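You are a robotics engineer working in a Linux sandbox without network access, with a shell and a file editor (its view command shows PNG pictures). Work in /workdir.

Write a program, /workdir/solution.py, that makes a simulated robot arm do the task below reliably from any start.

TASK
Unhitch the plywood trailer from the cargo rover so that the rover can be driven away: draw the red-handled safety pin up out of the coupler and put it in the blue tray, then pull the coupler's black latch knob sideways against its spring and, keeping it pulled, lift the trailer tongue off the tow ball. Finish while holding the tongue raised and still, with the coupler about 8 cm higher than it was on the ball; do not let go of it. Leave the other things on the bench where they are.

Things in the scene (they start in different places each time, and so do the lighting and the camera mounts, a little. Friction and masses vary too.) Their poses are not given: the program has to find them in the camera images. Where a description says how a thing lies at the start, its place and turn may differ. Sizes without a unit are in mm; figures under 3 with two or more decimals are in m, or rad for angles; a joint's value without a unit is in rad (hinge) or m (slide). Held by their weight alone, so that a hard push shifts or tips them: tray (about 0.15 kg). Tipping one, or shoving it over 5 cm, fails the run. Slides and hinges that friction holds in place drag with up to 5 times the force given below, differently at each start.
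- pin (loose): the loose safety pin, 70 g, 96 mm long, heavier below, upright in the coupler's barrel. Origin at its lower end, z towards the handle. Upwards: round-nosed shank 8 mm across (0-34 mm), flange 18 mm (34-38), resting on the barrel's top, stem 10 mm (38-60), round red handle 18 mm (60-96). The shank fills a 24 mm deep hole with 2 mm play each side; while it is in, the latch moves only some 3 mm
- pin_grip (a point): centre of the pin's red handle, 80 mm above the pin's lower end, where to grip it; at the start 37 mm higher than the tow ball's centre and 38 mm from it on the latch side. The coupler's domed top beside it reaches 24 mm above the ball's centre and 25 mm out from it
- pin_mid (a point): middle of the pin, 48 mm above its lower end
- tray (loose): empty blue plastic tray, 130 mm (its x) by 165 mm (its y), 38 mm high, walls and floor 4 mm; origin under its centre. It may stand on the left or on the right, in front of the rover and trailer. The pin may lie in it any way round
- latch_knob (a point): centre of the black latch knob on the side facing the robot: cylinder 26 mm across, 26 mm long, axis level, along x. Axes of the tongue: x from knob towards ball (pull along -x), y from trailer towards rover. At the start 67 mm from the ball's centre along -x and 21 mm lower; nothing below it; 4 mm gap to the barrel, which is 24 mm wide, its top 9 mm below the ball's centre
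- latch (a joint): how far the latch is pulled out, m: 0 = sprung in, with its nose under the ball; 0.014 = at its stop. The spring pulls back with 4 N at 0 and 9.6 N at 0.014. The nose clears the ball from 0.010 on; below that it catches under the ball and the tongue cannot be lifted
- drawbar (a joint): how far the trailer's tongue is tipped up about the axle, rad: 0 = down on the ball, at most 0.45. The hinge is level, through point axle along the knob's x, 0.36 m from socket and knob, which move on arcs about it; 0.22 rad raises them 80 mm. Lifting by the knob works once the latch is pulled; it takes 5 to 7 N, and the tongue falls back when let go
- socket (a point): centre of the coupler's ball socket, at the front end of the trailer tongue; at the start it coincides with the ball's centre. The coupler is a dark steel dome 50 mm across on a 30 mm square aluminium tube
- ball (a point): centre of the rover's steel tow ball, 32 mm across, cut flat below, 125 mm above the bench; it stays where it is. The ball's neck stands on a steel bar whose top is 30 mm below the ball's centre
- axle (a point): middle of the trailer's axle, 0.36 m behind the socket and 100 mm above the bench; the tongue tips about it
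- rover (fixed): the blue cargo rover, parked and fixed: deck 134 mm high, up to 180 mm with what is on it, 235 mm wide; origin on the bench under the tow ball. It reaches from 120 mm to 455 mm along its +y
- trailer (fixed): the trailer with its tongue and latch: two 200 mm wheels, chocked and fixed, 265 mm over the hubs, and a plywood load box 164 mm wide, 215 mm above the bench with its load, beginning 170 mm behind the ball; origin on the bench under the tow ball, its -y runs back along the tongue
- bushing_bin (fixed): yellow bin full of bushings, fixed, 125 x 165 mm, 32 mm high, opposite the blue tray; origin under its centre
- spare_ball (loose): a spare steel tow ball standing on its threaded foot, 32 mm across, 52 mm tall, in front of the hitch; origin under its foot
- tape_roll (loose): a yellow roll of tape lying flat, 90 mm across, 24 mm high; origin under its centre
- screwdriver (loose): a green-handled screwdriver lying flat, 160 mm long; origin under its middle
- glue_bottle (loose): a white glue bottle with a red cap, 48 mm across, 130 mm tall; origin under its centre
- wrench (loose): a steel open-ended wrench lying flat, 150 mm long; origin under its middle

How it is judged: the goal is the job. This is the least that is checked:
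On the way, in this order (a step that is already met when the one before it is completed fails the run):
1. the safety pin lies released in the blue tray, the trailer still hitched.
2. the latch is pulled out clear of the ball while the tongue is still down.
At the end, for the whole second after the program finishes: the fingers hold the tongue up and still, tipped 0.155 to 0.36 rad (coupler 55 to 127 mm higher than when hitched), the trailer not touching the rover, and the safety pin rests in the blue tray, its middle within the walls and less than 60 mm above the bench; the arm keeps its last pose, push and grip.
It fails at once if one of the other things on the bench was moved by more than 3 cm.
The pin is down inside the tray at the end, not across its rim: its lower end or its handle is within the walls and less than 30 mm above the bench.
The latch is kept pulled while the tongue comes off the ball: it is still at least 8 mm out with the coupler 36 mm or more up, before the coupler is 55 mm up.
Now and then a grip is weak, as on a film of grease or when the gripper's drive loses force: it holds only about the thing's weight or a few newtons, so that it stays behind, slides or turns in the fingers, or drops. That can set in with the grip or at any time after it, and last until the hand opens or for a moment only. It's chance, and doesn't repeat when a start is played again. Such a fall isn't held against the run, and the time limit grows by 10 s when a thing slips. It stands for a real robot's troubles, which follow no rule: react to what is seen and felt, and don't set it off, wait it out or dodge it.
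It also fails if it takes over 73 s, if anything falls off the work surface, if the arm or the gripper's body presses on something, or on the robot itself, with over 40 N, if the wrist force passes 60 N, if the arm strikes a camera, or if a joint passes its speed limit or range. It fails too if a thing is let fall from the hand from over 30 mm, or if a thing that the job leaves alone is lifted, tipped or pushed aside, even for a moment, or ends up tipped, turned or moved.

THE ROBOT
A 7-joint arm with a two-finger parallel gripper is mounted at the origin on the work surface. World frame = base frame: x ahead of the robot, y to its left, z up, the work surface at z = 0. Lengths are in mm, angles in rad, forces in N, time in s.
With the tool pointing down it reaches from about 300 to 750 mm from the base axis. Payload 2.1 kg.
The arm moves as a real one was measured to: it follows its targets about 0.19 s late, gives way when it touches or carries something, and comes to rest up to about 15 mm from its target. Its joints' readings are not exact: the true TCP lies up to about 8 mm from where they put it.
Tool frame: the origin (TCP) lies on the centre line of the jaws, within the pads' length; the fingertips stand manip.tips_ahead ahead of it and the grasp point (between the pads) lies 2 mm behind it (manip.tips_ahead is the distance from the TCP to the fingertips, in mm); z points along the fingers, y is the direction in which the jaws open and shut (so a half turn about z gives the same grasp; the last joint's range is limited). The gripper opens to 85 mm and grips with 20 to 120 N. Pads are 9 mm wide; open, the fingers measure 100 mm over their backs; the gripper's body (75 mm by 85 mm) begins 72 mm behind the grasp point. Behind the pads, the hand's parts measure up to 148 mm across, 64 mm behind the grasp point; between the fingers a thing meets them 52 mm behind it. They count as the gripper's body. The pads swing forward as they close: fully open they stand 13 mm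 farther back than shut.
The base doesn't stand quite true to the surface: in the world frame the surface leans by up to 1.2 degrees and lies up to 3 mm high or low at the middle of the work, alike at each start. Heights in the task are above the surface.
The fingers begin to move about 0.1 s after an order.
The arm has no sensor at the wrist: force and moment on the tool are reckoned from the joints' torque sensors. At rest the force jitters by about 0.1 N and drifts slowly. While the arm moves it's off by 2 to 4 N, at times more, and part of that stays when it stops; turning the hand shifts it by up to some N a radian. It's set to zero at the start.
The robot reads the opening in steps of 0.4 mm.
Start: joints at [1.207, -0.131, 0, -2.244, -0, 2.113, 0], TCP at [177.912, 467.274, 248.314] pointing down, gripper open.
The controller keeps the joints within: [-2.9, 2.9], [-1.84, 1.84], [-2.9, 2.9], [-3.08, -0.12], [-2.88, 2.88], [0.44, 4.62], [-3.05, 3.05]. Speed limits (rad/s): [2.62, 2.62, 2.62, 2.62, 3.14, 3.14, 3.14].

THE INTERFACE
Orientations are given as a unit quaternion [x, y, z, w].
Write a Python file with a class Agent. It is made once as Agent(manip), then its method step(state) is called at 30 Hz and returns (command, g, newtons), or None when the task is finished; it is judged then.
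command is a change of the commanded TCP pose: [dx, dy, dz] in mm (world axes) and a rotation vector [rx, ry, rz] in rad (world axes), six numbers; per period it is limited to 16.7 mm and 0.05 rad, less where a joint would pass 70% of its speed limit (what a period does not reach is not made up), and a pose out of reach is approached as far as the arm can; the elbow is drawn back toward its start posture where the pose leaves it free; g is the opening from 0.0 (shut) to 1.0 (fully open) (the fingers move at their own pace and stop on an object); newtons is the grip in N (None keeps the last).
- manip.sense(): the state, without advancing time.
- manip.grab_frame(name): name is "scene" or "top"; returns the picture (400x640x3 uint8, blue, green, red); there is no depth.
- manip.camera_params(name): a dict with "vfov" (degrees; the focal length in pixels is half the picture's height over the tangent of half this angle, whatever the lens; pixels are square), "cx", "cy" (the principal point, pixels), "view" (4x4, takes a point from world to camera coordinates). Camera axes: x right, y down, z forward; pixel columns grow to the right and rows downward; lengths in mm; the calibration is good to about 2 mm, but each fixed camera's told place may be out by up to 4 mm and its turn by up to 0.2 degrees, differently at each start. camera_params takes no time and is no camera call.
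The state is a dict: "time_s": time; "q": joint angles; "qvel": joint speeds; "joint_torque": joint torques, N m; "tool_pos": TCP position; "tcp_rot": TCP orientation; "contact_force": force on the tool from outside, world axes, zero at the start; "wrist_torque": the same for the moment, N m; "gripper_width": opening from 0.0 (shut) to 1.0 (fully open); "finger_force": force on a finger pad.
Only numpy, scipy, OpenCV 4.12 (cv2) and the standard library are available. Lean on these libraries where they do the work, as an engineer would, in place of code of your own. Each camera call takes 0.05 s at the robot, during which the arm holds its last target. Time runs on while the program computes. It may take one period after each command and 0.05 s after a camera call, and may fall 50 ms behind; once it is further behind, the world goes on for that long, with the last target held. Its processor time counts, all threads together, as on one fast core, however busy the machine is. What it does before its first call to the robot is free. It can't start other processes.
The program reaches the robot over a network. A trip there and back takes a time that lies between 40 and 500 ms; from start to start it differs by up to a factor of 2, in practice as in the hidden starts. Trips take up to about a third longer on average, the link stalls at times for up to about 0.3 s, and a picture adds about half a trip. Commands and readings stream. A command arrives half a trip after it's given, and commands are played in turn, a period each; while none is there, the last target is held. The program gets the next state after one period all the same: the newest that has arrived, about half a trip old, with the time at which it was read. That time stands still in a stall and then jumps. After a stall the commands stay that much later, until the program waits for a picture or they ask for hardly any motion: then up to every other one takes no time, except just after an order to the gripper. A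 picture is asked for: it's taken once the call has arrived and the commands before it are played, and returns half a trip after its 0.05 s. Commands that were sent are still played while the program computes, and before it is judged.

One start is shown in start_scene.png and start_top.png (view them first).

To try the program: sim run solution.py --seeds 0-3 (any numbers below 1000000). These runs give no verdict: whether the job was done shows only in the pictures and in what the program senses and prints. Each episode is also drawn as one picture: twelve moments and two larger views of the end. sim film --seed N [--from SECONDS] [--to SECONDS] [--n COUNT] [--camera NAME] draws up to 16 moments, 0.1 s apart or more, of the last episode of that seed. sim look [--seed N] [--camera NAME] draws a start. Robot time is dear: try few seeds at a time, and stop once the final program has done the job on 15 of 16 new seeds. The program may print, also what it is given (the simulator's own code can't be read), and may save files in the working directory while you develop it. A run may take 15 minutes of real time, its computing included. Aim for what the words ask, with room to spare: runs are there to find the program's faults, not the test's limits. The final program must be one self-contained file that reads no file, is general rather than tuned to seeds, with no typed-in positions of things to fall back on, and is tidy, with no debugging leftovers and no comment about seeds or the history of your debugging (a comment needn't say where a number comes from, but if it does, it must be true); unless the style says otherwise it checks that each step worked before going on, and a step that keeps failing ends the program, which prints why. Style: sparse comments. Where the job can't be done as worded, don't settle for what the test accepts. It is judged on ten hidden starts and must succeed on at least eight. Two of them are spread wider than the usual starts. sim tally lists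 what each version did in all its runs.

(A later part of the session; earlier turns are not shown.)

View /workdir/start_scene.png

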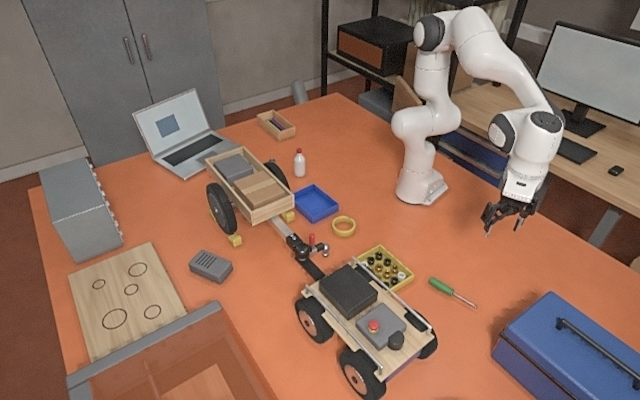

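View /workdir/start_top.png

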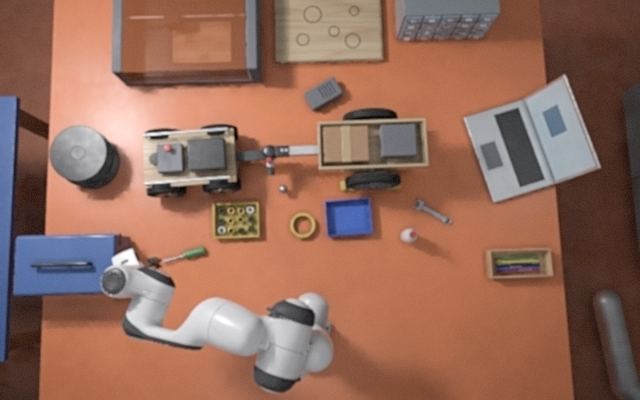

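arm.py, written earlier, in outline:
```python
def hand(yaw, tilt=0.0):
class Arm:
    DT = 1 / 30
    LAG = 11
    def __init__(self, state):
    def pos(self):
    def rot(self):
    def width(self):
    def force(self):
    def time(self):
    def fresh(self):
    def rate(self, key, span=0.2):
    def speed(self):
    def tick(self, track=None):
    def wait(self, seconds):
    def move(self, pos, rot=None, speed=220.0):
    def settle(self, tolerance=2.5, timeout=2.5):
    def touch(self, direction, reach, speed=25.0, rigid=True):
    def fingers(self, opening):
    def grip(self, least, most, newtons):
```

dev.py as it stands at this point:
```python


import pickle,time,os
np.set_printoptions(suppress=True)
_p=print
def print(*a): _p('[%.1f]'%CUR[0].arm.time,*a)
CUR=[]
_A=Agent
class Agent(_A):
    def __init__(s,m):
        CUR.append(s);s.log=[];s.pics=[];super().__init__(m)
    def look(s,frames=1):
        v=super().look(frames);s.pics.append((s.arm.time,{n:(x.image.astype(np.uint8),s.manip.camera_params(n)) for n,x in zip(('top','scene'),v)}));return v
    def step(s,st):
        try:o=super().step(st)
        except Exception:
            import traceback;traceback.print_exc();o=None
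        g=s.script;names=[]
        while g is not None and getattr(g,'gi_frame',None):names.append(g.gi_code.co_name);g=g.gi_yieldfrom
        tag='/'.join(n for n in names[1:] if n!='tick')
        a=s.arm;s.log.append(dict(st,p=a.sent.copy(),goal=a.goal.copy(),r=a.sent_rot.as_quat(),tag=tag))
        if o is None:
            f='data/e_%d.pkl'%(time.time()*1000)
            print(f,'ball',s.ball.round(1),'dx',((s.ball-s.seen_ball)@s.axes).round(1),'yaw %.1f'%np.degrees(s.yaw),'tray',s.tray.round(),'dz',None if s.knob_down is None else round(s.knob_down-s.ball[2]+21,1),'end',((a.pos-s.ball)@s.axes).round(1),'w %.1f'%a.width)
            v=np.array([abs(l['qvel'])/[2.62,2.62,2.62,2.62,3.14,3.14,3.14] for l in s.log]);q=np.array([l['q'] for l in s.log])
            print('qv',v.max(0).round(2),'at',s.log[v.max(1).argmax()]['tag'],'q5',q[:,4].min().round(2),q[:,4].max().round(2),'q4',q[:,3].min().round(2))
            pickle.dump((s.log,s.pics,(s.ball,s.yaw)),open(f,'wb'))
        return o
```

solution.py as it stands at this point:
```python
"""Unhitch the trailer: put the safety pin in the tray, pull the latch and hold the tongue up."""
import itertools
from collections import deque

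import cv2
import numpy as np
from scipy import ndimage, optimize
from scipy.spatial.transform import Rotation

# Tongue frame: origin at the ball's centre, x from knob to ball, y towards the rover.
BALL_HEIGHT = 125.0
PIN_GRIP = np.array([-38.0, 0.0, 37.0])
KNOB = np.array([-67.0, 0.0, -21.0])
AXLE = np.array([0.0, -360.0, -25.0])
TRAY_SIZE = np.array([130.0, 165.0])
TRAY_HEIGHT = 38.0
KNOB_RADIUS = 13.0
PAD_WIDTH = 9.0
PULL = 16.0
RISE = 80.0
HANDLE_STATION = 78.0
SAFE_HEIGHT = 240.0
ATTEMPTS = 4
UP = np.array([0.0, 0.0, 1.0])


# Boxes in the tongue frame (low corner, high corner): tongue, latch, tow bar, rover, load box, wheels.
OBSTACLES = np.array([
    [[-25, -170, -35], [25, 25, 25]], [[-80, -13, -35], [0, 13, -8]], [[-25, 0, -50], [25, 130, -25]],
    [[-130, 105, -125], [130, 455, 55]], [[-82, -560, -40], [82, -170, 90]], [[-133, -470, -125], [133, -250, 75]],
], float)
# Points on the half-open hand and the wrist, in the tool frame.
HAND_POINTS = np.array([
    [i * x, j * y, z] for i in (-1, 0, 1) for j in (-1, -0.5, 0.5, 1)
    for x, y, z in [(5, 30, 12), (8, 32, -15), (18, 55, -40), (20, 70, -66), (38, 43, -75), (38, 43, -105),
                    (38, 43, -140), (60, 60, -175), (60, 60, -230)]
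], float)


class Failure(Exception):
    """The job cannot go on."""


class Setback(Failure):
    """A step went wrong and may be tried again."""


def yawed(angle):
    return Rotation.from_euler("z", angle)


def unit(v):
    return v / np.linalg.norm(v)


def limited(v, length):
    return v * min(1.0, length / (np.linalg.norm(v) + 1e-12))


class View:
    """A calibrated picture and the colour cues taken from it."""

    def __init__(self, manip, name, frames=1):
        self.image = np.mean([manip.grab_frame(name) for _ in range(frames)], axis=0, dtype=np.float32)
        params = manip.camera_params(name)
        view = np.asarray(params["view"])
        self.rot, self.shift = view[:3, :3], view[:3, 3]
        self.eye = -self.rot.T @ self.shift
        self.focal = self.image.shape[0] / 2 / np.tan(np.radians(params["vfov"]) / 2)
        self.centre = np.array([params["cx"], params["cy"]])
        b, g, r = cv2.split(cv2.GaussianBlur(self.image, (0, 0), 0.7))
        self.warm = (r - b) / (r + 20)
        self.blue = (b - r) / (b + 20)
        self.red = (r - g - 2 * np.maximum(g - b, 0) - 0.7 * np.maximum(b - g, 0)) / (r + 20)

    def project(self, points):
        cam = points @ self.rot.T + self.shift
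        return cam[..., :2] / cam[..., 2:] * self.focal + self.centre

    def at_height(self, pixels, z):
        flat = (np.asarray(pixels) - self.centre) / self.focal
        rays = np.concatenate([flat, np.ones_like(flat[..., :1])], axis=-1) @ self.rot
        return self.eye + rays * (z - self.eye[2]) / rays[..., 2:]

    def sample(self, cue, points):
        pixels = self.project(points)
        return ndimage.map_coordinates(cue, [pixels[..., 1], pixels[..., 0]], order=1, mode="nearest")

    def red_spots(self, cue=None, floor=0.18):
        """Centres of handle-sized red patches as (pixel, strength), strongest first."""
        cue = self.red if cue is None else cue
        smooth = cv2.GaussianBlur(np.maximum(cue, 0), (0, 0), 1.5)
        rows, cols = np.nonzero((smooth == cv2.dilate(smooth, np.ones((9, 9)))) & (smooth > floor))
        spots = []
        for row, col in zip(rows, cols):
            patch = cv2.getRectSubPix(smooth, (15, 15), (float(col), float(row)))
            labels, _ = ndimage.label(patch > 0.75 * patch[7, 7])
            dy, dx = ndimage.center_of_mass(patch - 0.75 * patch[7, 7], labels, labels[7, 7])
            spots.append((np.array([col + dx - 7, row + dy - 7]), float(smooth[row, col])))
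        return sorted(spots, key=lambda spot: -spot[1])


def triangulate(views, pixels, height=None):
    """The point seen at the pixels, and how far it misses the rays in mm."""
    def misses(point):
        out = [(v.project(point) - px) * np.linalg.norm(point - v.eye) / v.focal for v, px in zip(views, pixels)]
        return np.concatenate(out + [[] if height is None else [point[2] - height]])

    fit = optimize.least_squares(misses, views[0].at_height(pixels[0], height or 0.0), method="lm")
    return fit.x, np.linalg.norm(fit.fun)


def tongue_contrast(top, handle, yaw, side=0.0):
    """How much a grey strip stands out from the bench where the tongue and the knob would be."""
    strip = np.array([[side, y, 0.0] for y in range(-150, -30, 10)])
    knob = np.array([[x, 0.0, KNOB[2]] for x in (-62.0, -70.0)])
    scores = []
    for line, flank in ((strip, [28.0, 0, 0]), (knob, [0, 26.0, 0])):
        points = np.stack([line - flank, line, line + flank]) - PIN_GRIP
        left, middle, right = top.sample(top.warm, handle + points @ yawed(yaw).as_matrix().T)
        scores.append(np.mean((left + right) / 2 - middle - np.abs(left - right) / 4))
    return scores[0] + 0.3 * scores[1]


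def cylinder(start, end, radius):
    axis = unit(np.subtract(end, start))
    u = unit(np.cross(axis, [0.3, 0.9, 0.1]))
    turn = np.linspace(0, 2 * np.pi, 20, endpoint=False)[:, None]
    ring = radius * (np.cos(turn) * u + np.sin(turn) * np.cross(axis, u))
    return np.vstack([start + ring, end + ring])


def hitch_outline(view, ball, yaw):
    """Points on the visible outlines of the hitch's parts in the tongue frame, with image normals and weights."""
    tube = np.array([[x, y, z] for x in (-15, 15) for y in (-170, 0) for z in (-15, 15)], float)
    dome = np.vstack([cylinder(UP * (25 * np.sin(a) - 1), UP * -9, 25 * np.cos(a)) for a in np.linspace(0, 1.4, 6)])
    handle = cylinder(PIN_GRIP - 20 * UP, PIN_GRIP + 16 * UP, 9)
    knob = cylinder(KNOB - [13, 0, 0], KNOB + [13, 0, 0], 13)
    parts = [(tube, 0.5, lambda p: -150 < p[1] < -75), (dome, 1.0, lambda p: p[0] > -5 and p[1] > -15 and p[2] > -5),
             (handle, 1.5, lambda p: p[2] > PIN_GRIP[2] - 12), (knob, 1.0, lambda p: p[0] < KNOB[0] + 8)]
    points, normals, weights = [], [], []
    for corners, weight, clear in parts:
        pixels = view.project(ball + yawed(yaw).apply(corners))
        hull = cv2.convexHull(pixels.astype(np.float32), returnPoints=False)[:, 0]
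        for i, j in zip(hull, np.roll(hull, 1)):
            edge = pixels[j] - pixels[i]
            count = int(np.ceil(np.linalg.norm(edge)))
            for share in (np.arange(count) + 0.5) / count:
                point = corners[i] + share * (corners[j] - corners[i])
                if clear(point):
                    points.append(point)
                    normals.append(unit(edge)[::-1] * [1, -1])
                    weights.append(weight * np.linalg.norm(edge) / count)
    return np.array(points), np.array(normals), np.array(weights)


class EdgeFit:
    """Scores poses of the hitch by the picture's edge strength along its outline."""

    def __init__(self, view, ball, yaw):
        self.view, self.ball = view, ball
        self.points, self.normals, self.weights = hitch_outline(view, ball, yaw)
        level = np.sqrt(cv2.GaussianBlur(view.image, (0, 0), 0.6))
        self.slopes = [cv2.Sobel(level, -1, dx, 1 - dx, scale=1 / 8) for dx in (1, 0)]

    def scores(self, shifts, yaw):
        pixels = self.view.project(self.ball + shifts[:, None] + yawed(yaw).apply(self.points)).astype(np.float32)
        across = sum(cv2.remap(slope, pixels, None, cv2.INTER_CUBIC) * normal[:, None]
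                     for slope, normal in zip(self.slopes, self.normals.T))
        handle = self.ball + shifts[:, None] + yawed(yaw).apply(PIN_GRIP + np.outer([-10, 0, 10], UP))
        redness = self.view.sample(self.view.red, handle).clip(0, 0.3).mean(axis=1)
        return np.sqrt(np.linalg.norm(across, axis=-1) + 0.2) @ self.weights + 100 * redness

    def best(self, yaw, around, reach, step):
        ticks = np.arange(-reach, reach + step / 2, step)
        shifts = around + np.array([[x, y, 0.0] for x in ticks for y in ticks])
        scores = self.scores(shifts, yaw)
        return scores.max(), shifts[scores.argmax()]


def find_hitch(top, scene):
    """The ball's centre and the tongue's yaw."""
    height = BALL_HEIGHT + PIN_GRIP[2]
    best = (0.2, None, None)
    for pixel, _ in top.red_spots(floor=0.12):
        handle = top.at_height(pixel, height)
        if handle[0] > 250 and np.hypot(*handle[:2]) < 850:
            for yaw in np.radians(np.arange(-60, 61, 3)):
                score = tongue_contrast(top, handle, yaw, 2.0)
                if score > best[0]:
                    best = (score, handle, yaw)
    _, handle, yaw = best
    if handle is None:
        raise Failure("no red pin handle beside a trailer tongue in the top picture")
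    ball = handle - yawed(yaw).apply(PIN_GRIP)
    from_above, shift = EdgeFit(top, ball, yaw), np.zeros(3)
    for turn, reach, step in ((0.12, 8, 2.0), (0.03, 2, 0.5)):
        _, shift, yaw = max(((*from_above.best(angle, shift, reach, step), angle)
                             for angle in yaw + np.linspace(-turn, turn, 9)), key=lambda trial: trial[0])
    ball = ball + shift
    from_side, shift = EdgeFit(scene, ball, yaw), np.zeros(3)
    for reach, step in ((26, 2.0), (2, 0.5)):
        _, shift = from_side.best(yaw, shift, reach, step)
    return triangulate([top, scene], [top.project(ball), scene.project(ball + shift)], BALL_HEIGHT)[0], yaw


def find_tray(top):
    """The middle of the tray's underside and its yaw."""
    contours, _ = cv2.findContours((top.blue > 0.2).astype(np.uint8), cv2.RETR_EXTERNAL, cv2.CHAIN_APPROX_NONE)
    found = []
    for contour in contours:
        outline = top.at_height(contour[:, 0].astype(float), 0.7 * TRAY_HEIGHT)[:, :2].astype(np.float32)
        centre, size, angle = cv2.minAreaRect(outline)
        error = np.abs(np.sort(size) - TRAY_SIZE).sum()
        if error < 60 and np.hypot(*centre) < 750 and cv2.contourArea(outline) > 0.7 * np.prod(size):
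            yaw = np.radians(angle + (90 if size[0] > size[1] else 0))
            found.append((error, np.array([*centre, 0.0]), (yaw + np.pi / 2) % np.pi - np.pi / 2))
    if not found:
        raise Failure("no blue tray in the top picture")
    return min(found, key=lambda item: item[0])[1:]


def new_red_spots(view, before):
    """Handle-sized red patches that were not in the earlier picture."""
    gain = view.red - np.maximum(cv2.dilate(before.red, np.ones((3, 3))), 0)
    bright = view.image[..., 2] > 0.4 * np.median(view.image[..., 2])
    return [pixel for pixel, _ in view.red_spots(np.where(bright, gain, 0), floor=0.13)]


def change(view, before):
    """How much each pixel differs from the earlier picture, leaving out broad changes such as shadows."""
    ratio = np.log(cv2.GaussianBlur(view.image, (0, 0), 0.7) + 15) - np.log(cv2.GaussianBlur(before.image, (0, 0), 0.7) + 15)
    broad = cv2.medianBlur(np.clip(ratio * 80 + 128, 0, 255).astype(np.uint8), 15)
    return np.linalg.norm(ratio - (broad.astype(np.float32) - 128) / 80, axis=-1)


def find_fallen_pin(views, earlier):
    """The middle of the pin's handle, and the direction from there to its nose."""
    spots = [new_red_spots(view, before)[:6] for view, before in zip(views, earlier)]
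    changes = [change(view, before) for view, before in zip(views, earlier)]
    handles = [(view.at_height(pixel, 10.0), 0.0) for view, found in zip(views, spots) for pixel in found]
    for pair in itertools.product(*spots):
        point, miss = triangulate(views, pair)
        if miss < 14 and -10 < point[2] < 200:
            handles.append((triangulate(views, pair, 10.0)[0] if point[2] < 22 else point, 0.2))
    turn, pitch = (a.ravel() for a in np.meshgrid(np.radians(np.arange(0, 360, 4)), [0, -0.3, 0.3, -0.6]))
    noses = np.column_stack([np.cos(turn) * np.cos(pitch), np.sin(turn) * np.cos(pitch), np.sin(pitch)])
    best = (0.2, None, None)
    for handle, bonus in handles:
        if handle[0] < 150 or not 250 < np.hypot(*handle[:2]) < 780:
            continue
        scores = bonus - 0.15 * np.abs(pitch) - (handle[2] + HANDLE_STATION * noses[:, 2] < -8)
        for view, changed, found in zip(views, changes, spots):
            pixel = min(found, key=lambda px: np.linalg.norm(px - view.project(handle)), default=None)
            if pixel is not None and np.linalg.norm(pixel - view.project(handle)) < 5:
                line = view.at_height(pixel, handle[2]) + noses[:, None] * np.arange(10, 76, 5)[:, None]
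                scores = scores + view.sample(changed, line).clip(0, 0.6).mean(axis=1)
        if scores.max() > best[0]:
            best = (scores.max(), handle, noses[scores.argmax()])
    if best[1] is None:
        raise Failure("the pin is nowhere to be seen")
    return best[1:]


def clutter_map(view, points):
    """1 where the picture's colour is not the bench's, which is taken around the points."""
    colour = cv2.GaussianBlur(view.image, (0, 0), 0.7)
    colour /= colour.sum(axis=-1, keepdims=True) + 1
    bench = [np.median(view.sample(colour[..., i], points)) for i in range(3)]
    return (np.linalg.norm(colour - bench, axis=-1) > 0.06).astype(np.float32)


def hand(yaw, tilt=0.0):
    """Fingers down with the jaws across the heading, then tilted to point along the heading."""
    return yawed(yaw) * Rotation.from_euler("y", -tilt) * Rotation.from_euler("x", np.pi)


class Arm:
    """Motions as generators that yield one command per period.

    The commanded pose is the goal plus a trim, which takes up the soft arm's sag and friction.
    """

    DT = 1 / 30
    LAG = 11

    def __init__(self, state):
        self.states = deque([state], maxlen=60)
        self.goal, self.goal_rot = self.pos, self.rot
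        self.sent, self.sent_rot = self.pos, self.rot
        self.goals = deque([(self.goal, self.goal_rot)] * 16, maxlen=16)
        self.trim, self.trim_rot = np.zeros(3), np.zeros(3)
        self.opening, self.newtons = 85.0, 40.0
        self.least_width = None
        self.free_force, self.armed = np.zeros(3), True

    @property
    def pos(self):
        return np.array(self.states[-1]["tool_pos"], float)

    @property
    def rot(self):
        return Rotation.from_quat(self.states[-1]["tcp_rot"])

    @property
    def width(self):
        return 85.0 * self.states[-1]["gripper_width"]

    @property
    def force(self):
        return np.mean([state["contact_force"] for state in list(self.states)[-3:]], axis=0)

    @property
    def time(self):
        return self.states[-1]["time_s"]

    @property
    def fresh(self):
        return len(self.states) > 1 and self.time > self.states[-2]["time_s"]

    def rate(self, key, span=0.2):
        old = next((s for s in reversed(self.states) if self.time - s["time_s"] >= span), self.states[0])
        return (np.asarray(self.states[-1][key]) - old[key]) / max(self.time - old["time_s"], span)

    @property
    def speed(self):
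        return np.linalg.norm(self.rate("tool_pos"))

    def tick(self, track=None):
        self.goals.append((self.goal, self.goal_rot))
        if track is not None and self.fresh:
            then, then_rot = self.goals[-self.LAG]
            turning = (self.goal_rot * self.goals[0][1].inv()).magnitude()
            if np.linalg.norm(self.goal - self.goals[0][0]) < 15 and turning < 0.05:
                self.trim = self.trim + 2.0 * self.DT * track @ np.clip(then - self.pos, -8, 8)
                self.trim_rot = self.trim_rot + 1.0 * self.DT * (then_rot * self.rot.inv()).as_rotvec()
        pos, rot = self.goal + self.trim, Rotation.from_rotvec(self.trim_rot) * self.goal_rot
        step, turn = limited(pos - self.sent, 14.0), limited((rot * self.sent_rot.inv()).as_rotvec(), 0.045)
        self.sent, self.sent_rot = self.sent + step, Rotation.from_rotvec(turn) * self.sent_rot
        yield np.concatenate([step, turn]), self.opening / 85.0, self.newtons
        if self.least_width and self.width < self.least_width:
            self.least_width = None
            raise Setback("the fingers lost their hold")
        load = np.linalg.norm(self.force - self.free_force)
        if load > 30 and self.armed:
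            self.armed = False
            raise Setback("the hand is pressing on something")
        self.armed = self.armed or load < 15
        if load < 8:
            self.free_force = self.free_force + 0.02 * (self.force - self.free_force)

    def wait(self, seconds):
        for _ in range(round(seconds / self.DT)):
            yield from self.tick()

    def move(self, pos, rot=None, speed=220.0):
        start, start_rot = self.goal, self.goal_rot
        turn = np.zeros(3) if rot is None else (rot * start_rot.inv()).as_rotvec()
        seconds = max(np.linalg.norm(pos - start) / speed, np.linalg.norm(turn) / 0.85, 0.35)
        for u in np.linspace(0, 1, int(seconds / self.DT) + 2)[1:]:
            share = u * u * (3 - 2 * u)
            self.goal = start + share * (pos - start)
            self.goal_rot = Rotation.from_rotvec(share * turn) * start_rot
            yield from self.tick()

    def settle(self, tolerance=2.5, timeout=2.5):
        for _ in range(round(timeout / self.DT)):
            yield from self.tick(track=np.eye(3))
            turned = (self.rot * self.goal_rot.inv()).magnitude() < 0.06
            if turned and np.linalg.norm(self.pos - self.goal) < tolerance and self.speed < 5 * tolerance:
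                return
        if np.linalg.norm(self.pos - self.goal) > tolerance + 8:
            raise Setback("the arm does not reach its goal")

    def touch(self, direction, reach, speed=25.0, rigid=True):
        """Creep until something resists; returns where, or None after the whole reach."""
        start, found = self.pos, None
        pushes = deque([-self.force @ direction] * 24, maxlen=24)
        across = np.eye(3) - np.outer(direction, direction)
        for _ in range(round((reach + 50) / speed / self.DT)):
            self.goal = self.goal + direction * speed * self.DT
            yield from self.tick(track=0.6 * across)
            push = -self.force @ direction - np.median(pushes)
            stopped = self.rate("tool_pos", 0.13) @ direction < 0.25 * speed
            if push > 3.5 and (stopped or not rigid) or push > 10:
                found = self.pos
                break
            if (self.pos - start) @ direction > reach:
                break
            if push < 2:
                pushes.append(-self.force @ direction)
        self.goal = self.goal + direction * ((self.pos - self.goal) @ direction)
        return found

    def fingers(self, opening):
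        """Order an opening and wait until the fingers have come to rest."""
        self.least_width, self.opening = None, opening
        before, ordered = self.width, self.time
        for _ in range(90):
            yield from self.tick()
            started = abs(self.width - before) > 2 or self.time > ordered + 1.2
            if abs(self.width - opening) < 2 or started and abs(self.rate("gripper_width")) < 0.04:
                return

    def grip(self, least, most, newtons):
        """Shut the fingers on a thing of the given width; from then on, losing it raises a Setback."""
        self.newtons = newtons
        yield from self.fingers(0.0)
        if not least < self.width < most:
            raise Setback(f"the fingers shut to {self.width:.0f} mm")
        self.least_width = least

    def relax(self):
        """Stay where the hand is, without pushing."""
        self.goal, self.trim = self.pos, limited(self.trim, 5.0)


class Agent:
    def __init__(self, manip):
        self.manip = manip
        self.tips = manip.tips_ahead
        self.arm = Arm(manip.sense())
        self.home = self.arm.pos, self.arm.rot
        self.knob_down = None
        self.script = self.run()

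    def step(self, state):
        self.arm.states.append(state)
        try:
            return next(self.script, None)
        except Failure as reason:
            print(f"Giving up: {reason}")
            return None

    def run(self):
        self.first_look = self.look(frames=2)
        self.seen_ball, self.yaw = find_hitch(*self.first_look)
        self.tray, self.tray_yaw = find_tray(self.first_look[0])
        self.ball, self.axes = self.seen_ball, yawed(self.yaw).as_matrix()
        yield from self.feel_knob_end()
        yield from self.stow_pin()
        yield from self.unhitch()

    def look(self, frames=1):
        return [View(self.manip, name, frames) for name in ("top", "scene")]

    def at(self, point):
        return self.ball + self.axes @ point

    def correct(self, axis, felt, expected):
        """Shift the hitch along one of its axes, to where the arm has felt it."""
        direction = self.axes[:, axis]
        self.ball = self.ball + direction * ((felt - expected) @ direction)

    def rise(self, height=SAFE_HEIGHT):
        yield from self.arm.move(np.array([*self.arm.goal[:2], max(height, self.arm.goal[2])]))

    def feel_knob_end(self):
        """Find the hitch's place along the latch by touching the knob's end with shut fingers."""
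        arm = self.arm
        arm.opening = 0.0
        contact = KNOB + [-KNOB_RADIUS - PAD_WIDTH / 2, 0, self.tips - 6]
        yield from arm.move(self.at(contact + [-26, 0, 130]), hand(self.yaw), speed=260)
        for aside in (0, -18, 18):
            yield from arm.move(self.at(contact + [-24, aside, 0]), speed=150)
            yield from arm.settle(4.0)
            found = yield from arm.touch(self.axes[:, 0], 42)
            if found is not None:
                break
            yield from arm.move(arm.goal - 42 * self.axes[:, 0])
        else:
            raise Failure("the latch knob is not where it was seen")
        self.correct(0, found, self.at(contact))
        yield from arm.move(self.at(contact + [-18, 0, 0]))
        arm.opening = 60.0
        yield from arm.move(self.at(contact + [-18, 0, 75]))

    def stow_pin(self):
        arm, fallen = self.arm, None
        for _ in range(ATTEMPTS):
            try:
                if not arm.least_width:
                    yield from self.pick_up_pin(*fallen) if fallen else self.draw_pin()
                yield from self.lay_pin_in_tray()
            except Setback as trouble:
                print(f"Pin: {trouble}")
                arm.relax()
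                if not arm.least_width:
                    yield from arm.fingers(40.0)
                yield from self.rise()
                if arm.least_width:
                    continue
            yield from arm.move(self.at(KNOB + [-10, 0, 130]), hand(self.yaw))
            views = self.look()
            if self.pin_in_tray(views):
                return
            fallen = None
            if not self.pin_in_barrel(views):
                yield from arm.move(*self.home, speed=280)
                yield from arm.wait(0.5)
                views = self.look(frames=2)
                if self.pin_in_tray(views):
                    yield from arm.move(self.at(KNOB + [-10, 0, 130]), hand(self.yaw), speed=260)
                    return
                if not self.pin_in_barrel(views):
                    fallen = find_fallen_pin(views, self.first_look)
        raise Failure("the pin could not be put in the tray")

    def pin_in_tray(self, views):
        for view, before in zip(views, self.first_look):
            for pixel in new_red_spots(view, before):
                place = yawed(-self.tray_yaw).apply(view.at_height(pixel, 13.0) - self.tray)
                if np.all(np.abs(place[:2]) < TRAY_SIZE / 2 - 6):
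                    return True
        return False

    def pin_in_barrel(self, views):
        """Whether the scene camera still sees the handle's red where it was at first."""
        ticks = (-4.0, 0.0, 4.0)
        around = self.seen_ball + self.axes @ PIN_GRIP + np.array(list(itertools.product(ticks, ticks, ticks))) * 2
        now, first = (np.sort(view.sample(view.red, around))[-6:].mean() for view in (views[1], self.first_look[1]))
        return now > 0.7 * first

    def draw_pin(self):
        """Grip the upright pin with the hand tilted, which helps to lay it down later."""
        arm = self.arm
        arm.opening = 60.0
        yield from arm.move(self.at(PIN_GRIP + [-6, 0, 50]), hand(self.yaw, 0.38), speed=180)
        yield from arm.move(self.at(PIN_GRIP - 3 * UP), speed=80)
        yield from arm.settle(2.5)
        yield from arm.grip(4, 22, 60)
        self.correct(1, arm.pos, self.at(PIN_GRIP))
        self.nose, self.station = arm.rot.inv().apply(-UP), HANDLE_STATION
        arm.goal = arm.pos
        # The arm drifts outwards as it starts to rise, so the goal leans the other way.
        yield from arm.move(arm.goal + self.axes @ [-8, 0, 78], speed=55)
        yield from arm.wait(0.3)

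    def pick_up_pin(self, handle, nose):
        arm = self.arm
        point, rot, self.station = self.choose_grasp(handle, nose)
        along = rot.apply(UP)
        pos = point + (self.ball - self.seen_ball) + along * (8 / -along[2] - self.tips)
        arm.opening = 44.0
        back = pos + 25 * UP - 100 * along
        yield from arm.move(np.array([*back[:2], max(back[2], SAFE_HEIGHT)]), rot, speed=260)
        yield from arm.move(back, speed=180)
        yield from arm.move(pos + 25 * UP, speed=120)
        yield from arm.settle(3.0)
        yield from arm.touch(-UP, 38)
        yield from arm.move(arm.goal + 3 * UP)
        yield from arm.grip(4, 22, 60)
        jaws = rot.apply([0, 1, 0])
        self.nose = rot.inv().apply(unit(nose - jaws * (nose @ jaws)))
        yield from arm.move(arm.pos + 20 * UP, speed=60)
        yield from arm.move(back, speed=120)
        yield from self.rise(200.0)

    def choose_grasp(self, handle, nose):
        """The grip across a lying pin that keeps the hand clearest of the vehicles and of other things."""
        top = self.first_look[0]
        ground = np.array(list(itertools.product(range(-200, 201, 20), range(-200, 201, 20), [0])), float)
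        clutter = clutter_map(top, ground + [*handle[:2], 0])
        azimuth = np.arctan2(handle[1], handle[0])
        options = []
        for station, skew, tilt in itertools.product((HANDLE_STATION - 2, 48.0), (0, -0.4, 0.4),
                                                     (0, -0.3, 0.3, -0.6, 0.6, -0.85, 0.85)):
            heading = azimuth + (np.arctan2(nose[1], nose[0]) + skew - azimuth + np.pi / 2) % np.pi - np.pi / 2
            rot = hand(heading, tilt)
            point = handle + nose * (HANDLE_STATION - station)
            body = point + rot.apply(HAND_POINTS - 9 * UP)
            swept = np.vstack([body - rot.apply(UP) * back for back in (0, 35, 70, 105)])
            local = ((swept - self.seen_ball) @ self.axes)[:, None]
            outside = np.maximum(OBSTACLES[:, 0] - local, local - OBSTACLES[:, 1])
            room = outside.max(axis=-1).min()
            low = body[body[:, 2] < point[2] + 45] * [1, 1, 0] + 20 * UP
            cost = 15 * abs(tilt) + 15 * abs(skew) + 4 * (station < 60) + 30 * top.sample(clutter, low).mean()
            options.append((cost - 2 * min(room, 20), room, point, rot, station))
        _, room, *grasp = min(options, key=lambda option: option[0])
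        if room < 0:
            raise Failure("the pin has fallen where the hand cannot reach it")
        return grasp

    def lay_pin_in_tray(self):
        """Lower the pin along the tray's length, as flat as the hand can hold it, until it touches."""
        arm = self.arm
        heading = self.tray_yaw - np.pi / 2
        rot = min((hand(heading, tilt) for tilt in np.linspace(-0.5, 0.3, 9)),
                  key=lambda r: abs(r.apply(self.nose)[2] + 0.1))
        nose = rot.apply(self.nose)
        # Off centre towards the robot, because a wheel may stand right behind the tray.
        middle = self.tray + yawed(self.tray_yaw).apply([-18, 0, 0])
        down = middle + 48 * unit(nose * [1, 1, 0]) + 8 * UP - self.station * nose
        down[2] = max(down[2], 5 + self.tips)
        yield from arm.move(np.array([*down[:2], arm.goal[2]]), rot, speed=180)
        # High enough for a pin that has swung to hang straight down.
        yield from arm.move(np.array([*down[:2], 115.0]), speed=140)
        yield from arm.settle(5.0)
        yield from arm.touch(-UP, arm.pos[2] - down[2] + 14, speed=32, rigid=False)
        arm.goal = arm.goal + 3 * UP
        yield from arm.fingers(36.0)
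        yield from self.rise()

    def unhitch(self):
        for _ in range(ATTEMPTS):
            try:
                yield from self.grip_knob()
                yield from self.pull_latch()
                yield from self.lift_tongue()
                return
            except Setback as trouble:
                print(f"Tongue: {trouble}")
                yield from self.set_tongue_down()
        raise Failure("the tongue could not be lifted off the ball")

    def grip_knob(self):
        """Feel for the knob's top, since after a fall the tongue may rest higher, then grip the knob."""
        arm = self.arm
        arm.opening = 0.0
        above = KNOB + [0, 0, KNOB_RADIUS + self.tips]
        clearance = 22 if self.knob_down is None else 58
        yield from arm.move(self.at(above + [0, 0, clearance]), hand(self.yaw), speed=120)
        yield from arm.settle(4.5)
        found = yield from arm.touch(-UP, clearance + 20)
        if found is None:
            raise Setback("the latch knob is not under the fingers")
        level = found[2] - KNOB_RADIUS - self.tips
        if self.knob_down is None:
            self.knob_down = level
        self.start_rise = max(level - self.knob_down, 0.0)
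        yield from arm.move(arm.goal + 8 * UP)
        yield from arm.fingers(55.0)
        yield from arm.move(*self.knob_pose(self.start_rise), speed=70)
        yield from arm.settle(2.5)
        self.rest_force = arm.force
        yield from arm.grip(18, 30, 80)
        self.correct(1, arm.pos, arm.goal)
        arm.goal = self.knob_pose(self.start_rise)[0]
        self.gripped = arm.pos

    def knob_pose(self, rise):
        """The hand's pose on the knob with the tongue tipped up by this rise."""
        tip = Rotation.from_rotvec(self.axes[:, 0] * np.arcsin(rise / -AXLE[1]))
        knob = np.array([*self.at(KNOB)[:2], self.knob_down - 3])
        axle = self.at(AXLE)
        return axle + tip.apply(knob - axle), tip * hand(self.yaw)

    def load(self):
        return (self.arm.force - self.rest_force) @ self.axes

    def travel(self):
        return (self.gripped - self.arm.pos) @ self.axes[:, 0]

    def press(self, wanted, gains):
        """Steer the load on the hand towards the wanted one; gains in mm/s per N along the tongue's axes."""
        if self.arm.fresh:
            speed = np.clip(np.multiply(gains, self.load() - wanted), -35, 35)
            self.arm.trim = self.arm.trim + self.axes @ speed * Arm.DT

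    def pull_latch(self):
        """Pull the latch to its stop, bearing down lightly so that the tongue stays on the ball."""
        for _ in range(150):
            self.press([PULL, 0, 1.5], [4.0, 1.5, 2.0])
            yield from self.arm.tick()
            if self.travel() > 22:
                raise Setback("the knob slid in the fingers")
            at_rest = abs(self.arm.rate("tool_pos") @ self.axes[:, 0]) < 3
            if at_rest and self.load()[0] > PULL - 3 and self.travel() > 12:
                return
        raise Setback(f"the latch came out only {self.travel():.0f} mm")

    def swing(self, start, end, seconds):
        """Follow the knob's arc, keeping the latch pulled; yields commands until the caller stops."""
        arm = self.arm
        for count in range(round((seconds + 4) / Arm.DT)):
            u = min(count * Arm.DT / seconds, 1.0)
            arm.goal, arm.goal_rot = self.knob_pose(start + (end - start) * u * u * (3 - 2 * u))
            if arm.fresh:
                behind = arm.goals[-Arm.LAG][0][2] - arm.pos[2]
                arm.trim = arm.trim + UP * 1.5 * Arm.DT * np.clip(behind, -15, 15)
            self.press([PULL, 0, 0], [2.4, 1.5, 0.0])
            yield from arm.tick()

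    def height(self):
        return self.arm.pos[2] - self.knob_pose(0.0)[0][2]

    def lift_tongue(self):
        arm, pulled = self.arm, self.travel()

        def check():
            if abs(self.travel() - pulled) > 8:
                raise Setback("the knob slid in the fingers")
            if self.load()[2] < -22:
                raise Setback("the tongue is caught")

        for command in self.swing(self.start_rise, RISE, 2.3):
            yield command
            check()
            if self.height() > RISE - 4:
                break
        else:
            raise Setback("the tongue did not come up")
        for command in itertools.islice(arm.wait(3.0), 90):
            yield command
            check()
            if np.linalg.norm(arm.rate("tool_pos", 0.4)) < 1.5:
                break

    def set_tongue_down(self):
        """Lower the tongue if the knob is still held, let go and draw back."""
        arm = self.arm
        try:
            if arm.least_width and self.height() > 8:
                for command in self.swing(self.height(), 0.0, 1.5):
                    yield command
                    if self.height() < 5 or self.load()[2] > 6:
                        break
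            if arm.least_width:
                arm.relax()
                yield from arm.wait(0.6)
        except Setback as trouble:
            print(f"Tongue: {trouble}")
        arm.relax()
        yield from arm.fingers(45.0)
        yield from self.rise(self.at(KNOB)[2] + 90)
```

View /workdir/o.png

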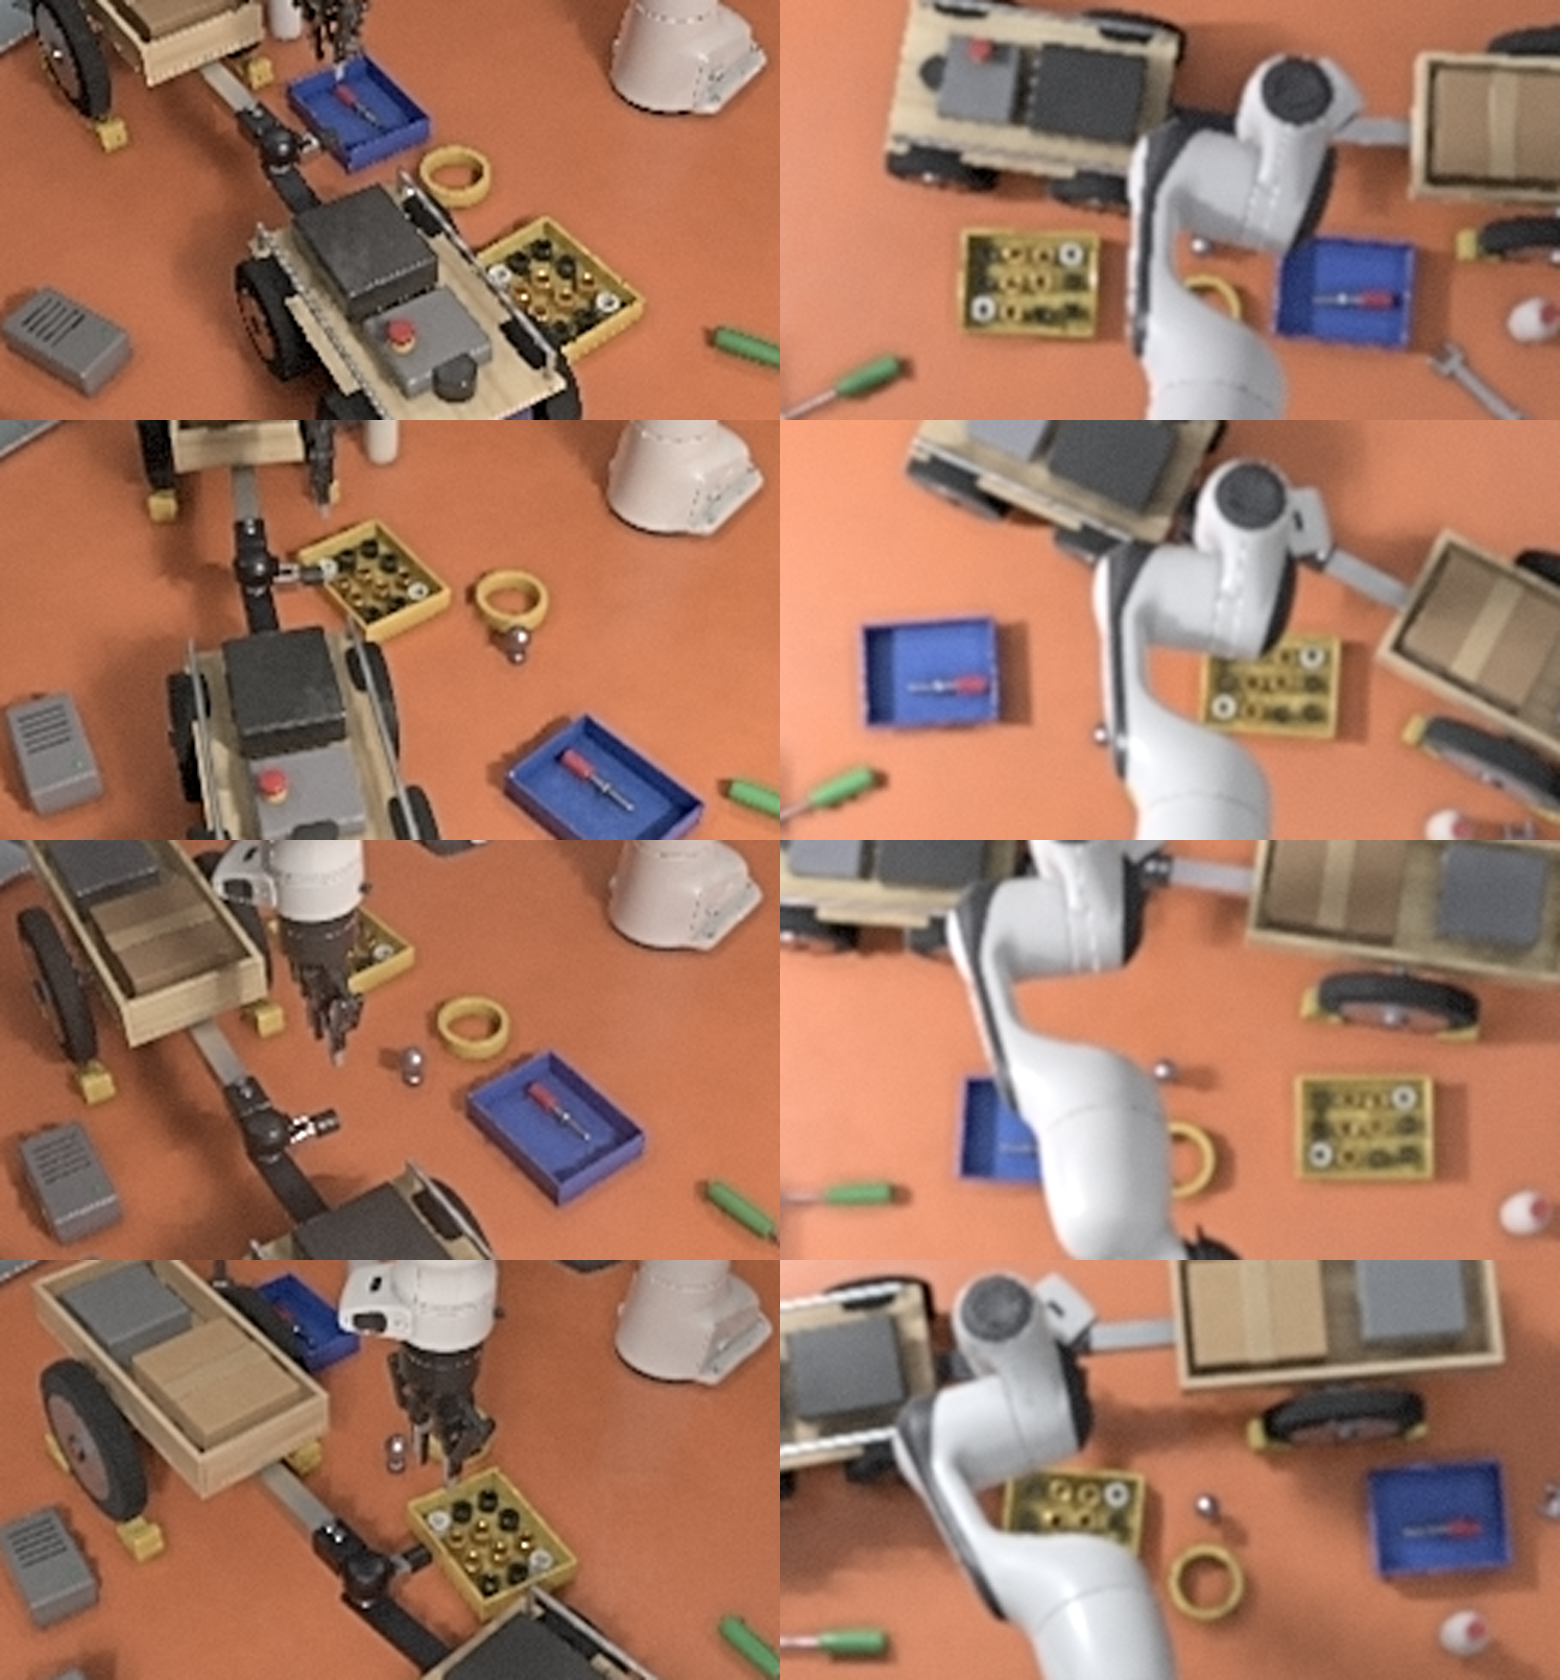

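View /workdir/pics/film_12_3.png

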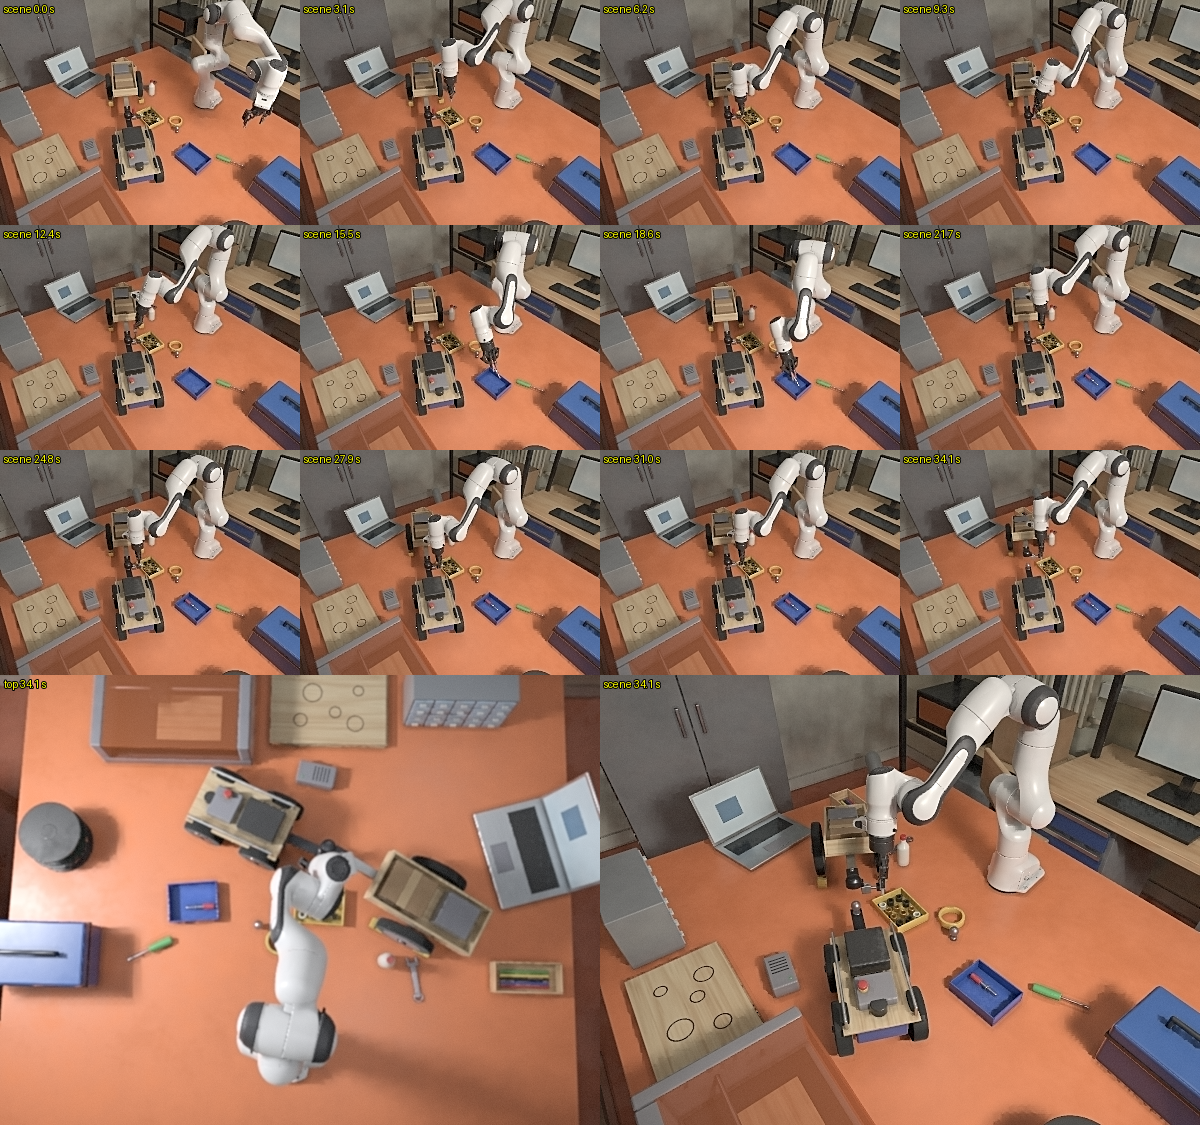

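```bash
cd /workdir; python3 - <<'E'
s=open('arm.py').read()
s=s.replace('''    def move(self, pos, rot=None, speed=220.0):
        start, start_rot = self.goal, self.goal_rot
''','''    def move(self, pos, rot=None, speed=220.0, via=None):
        """Glide to a pose, on a curve drawn towards the point via if one is given."""
        start, start_rot = self.goal, self.goal_rot
        via = (start + pos) / 2 if via is None else via
        length = np.linalg.norm(via - start) + np.linalg.norm(pos - via)
''').replace("max(np.linalg.norm(pos - start) / speed,","max(length / speed,").replace("self.goal = start + share * (pos - start)","self.goal = (1 - share) ** 2 * start + 2 * share * (1 - share) * via + share ** 2 * pos")
open('arm.py','w').write(s)
s=open('agent.py').read()
s=s.replace('''    def feel_knob_end''','''    def travel_to(self, pos, rot, speed=240.0):
        """Cross the bench in front of the rover and the trailer."""
        middle = (self.arm.goal + pos) / 2
        across = abs((pos - self.arm.goal) @ self.axes[:, 1])
        depth = (middle - self.at([-220, 0, 0])) @ self.axes[:, 0]
        via = middle - self.axes[:, 0] * np.clip(depth, 0, across / 2)
        yield from self.arm.move(pos, rot, speed, via)

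    def hover(self):
        yield from self.travel_to(self.at([KNOB[0] - 10, 0, SAFE_HEIGHT - BALL_HEIGHT]), hand(self.yaw))

    def feel_knob_end''')
s=s.replace("yield from arm.move(self.at(KNOB + [-10, 0, 130]), hand(self.yaw), speed=260)","yield from self.hover()").replace("yield from arm.move(self.at(KNOB + [-10, 0, 130]), hand(self.yaw))","yield from self.hover()")
s=s.replace("yield from arm.move(np.array([*down[:2], arm.goal[2]]), rot, speed=180)","yield from self.travel_to(np.array([*down[:2], arm.goal[2]]), rot, speed=200)")
s=s.replace("yield from self.rise(200.0)","yield from self.rise()").replace("middle + 48 *","middle + 54 *")
s=s.replace("def travel(self)","def pulled(self)").replace("self.travel()","self.pulled()").replace("arm, pulled = self.arm, self.pulled()","arm, at_stop = self.arm, self.pulled()").replace("self.pulled() - pulled","self.pulled() - at_stop")
open('agent.py','w').write(s)
s=open('vis.py').read().replace("SAFE_HEIGHT = 240.0","SAFE_HEIGHT = 250.0");open('vis.py','w').write(s)
s=open('dev.py').read()
s=s.replace("        a=s.arm;s.log","""        for key in list(FAULT):
            if key in tag and o is not None and key not in s.t0: s.t0[key]=len(s.log)
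            if key in s.t0 and o is not None:
                k=len(s.log)-s.t0[key]-FAULT[key]
                if k==0: print('INJECT',key,FAULT[key],((s.arm.pos-s.ball)@s.axes).round())
                if 0<=k<7: o=(o[0],0.45,o[2])
        a=s.arm;s.log""").replace("s.log=[];","s.log=[];s.t0={};")
s=s.replace("    def step(","""    def pick_up_pin(s,h,n):
        p,r,st=s.choose_grasp(h,n);print('fallen',h.round(),((h-s.ball)@s.axes).round(),n.round(2),'grasp z',r.apply(UP).round(2),'jaw',r.apply([0,1,0]).round(2),st)
        yield from super().pick_up_pin(h,n)
    def step(""",1)
open('dev.py','w').write(s)
E
cat > b.sh <<'E'
cat vis.py arm.py agent.py > solution.py; cat solution.py dev.py > trial.py; echo "FAULT={$1}" >> trial.py
E
sh b.sh "'lay_pin':28"; sim run trial.py --seeds 6-7; sh b.sh "'lift_tongue':50"; sim run trial.py --seeds 8;  sh b.sh "'draw_pin/grip':38,'pull_latch':30"; sim run trial.py --seeds 9
```

```text
seed 6: ran (23.19 s, 0.28 s of it while the program computed)
  peaks (forces smoothed over 0.04 s; joint_speed as a share of its limit): {'wrist_N': 9.5, 'joint_speed': 0.45}
  printed:
    [14.0] INJECT lay_pin 28 [-83. -57. 112.]
    [14.8] Pin: the fingers lost their hold
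    [20.8] Giving up: the pin is nowhere to be seen
    [20.8] data/e_1799227584928.pkl ball [665.4  26.8 124. ] dx [-2.7 -1.   0. ] yaw -6.9 tray [ 376. -257.    0.] dz None end [-536.1  371.9  131. ] w 40.0
    [20.8] qv [0.23 0.19 0.17 0.21 0.14 0.44 0.15] at stow_pin/draw_pin/move q5 -0.16 0.33 q4 -2.39
seed 7: ran (54.4 s, 0.57 s of it while the program computed)
  peaks (forces smoothed over 0.04 s; joint_speed as a share of its limit): {'wrist_N': 18.55, 'joint_speed': 0.53}
  printed:
    [13.6] INJECT lay_pin 28 [-69.   9. 112.]
    [14.5] Pin: the fingers lost their hold
    [20.1] fallen [488.  57.   9.] [-163.  -37. -116.] [-0.31  0.95  0.  ] grasp z [-0. -0. -1.] jaw [-0.95 -0.31  0.  ] 48.0
    [53.0] data/e_1799227631930.pkl ball [652.2  85.7 125.6] dx [ 1.8 -1.6  0. ] yaw -2.6 tray [365. 206.   0.] dz 4.0 end [-83.4 -11.2  68.8] w 22.6
    [53.0] qv [0.2  0.27 0.17 0.2  0.19 0.44 0.53] at stow_pin/hover/travel_to/move q5 -0.25 0.55 q4 -2.67
seed 6 drawn, picture: /workdir/pics/film_14_6.png
seed 7 drawn, picture: /workdir/pics/film_14_7.png
2 run
seed 8: ran (54.12 s, 0.12 s of it while the program computed)
  peaks (forces smoothed over 0.04 s; joint_speed as a share of its limit): {'wrist_N': 18.8, 'joint_speed': 0.5}
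  printed:
    [12.4] Pin: the fingers lost their hold
    [39.8] INJECT lift_tongue 50 [-84.  -2.  22.]
    [40.3] Tongue: the knob slid in the fingers
    [40.6] Tongue: the fingers lost their hold
    [52.7] data/e_1799227748122.pkl ball [652.3 146.5 124.9] dx [-2.9 -0.8  0. ] yaw -5.6 tray [389. 237.   0.] dz 4.3 end [-83.5 -10.   63.1] w 22.3
    [52.7] qv [0.18 0.35 0.12 0.29 0.33 0.5  0.35] at stow_pin/draw_pin/move q5 -0.32 1.27 q4 -2.71
seed 8 drawn, picture: /workdir/pics/film_15_8.png
1 run
seed 9: ran (48.89 s, 0.07 s of it while the program computed)
  peaks (forces smoothed over 0.04 s; joint_speed as a share of its limit): {'wrist_N': 17.77, 'joint_speed': 0.6}
  printed:
    [10.4] INJECT draw_pin/grip 38 [-37.  -0.  32.]
    [11.2] Pin: the fingers lost their hold
    [34.1] INJECT pull_latch 30 [-70.  -0. -18.]
    [34.6] Tongue: the knob slid in the fingers
    [34.8] Tongue: the fingers lost their hold
    [47.4] data/e_1799227840985.pkl ball [662.7  20.3 125.5] dx [-3.8 -6.2  0. ] yaw 8.1 tray [ 437. -292.    0.] dz 4.9 end [-82.5  -8.9  60.6] w 22.3
    [47.4] qv [0.2  0.2  0.13 0.34 0.1  0.6  0.17] at stow_pin/draw_pin/move q5 -0.09 0.39 q4 -2.41
seed 9 drawn, picture: /workdir/pics/film_16_9.png
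1 run
```

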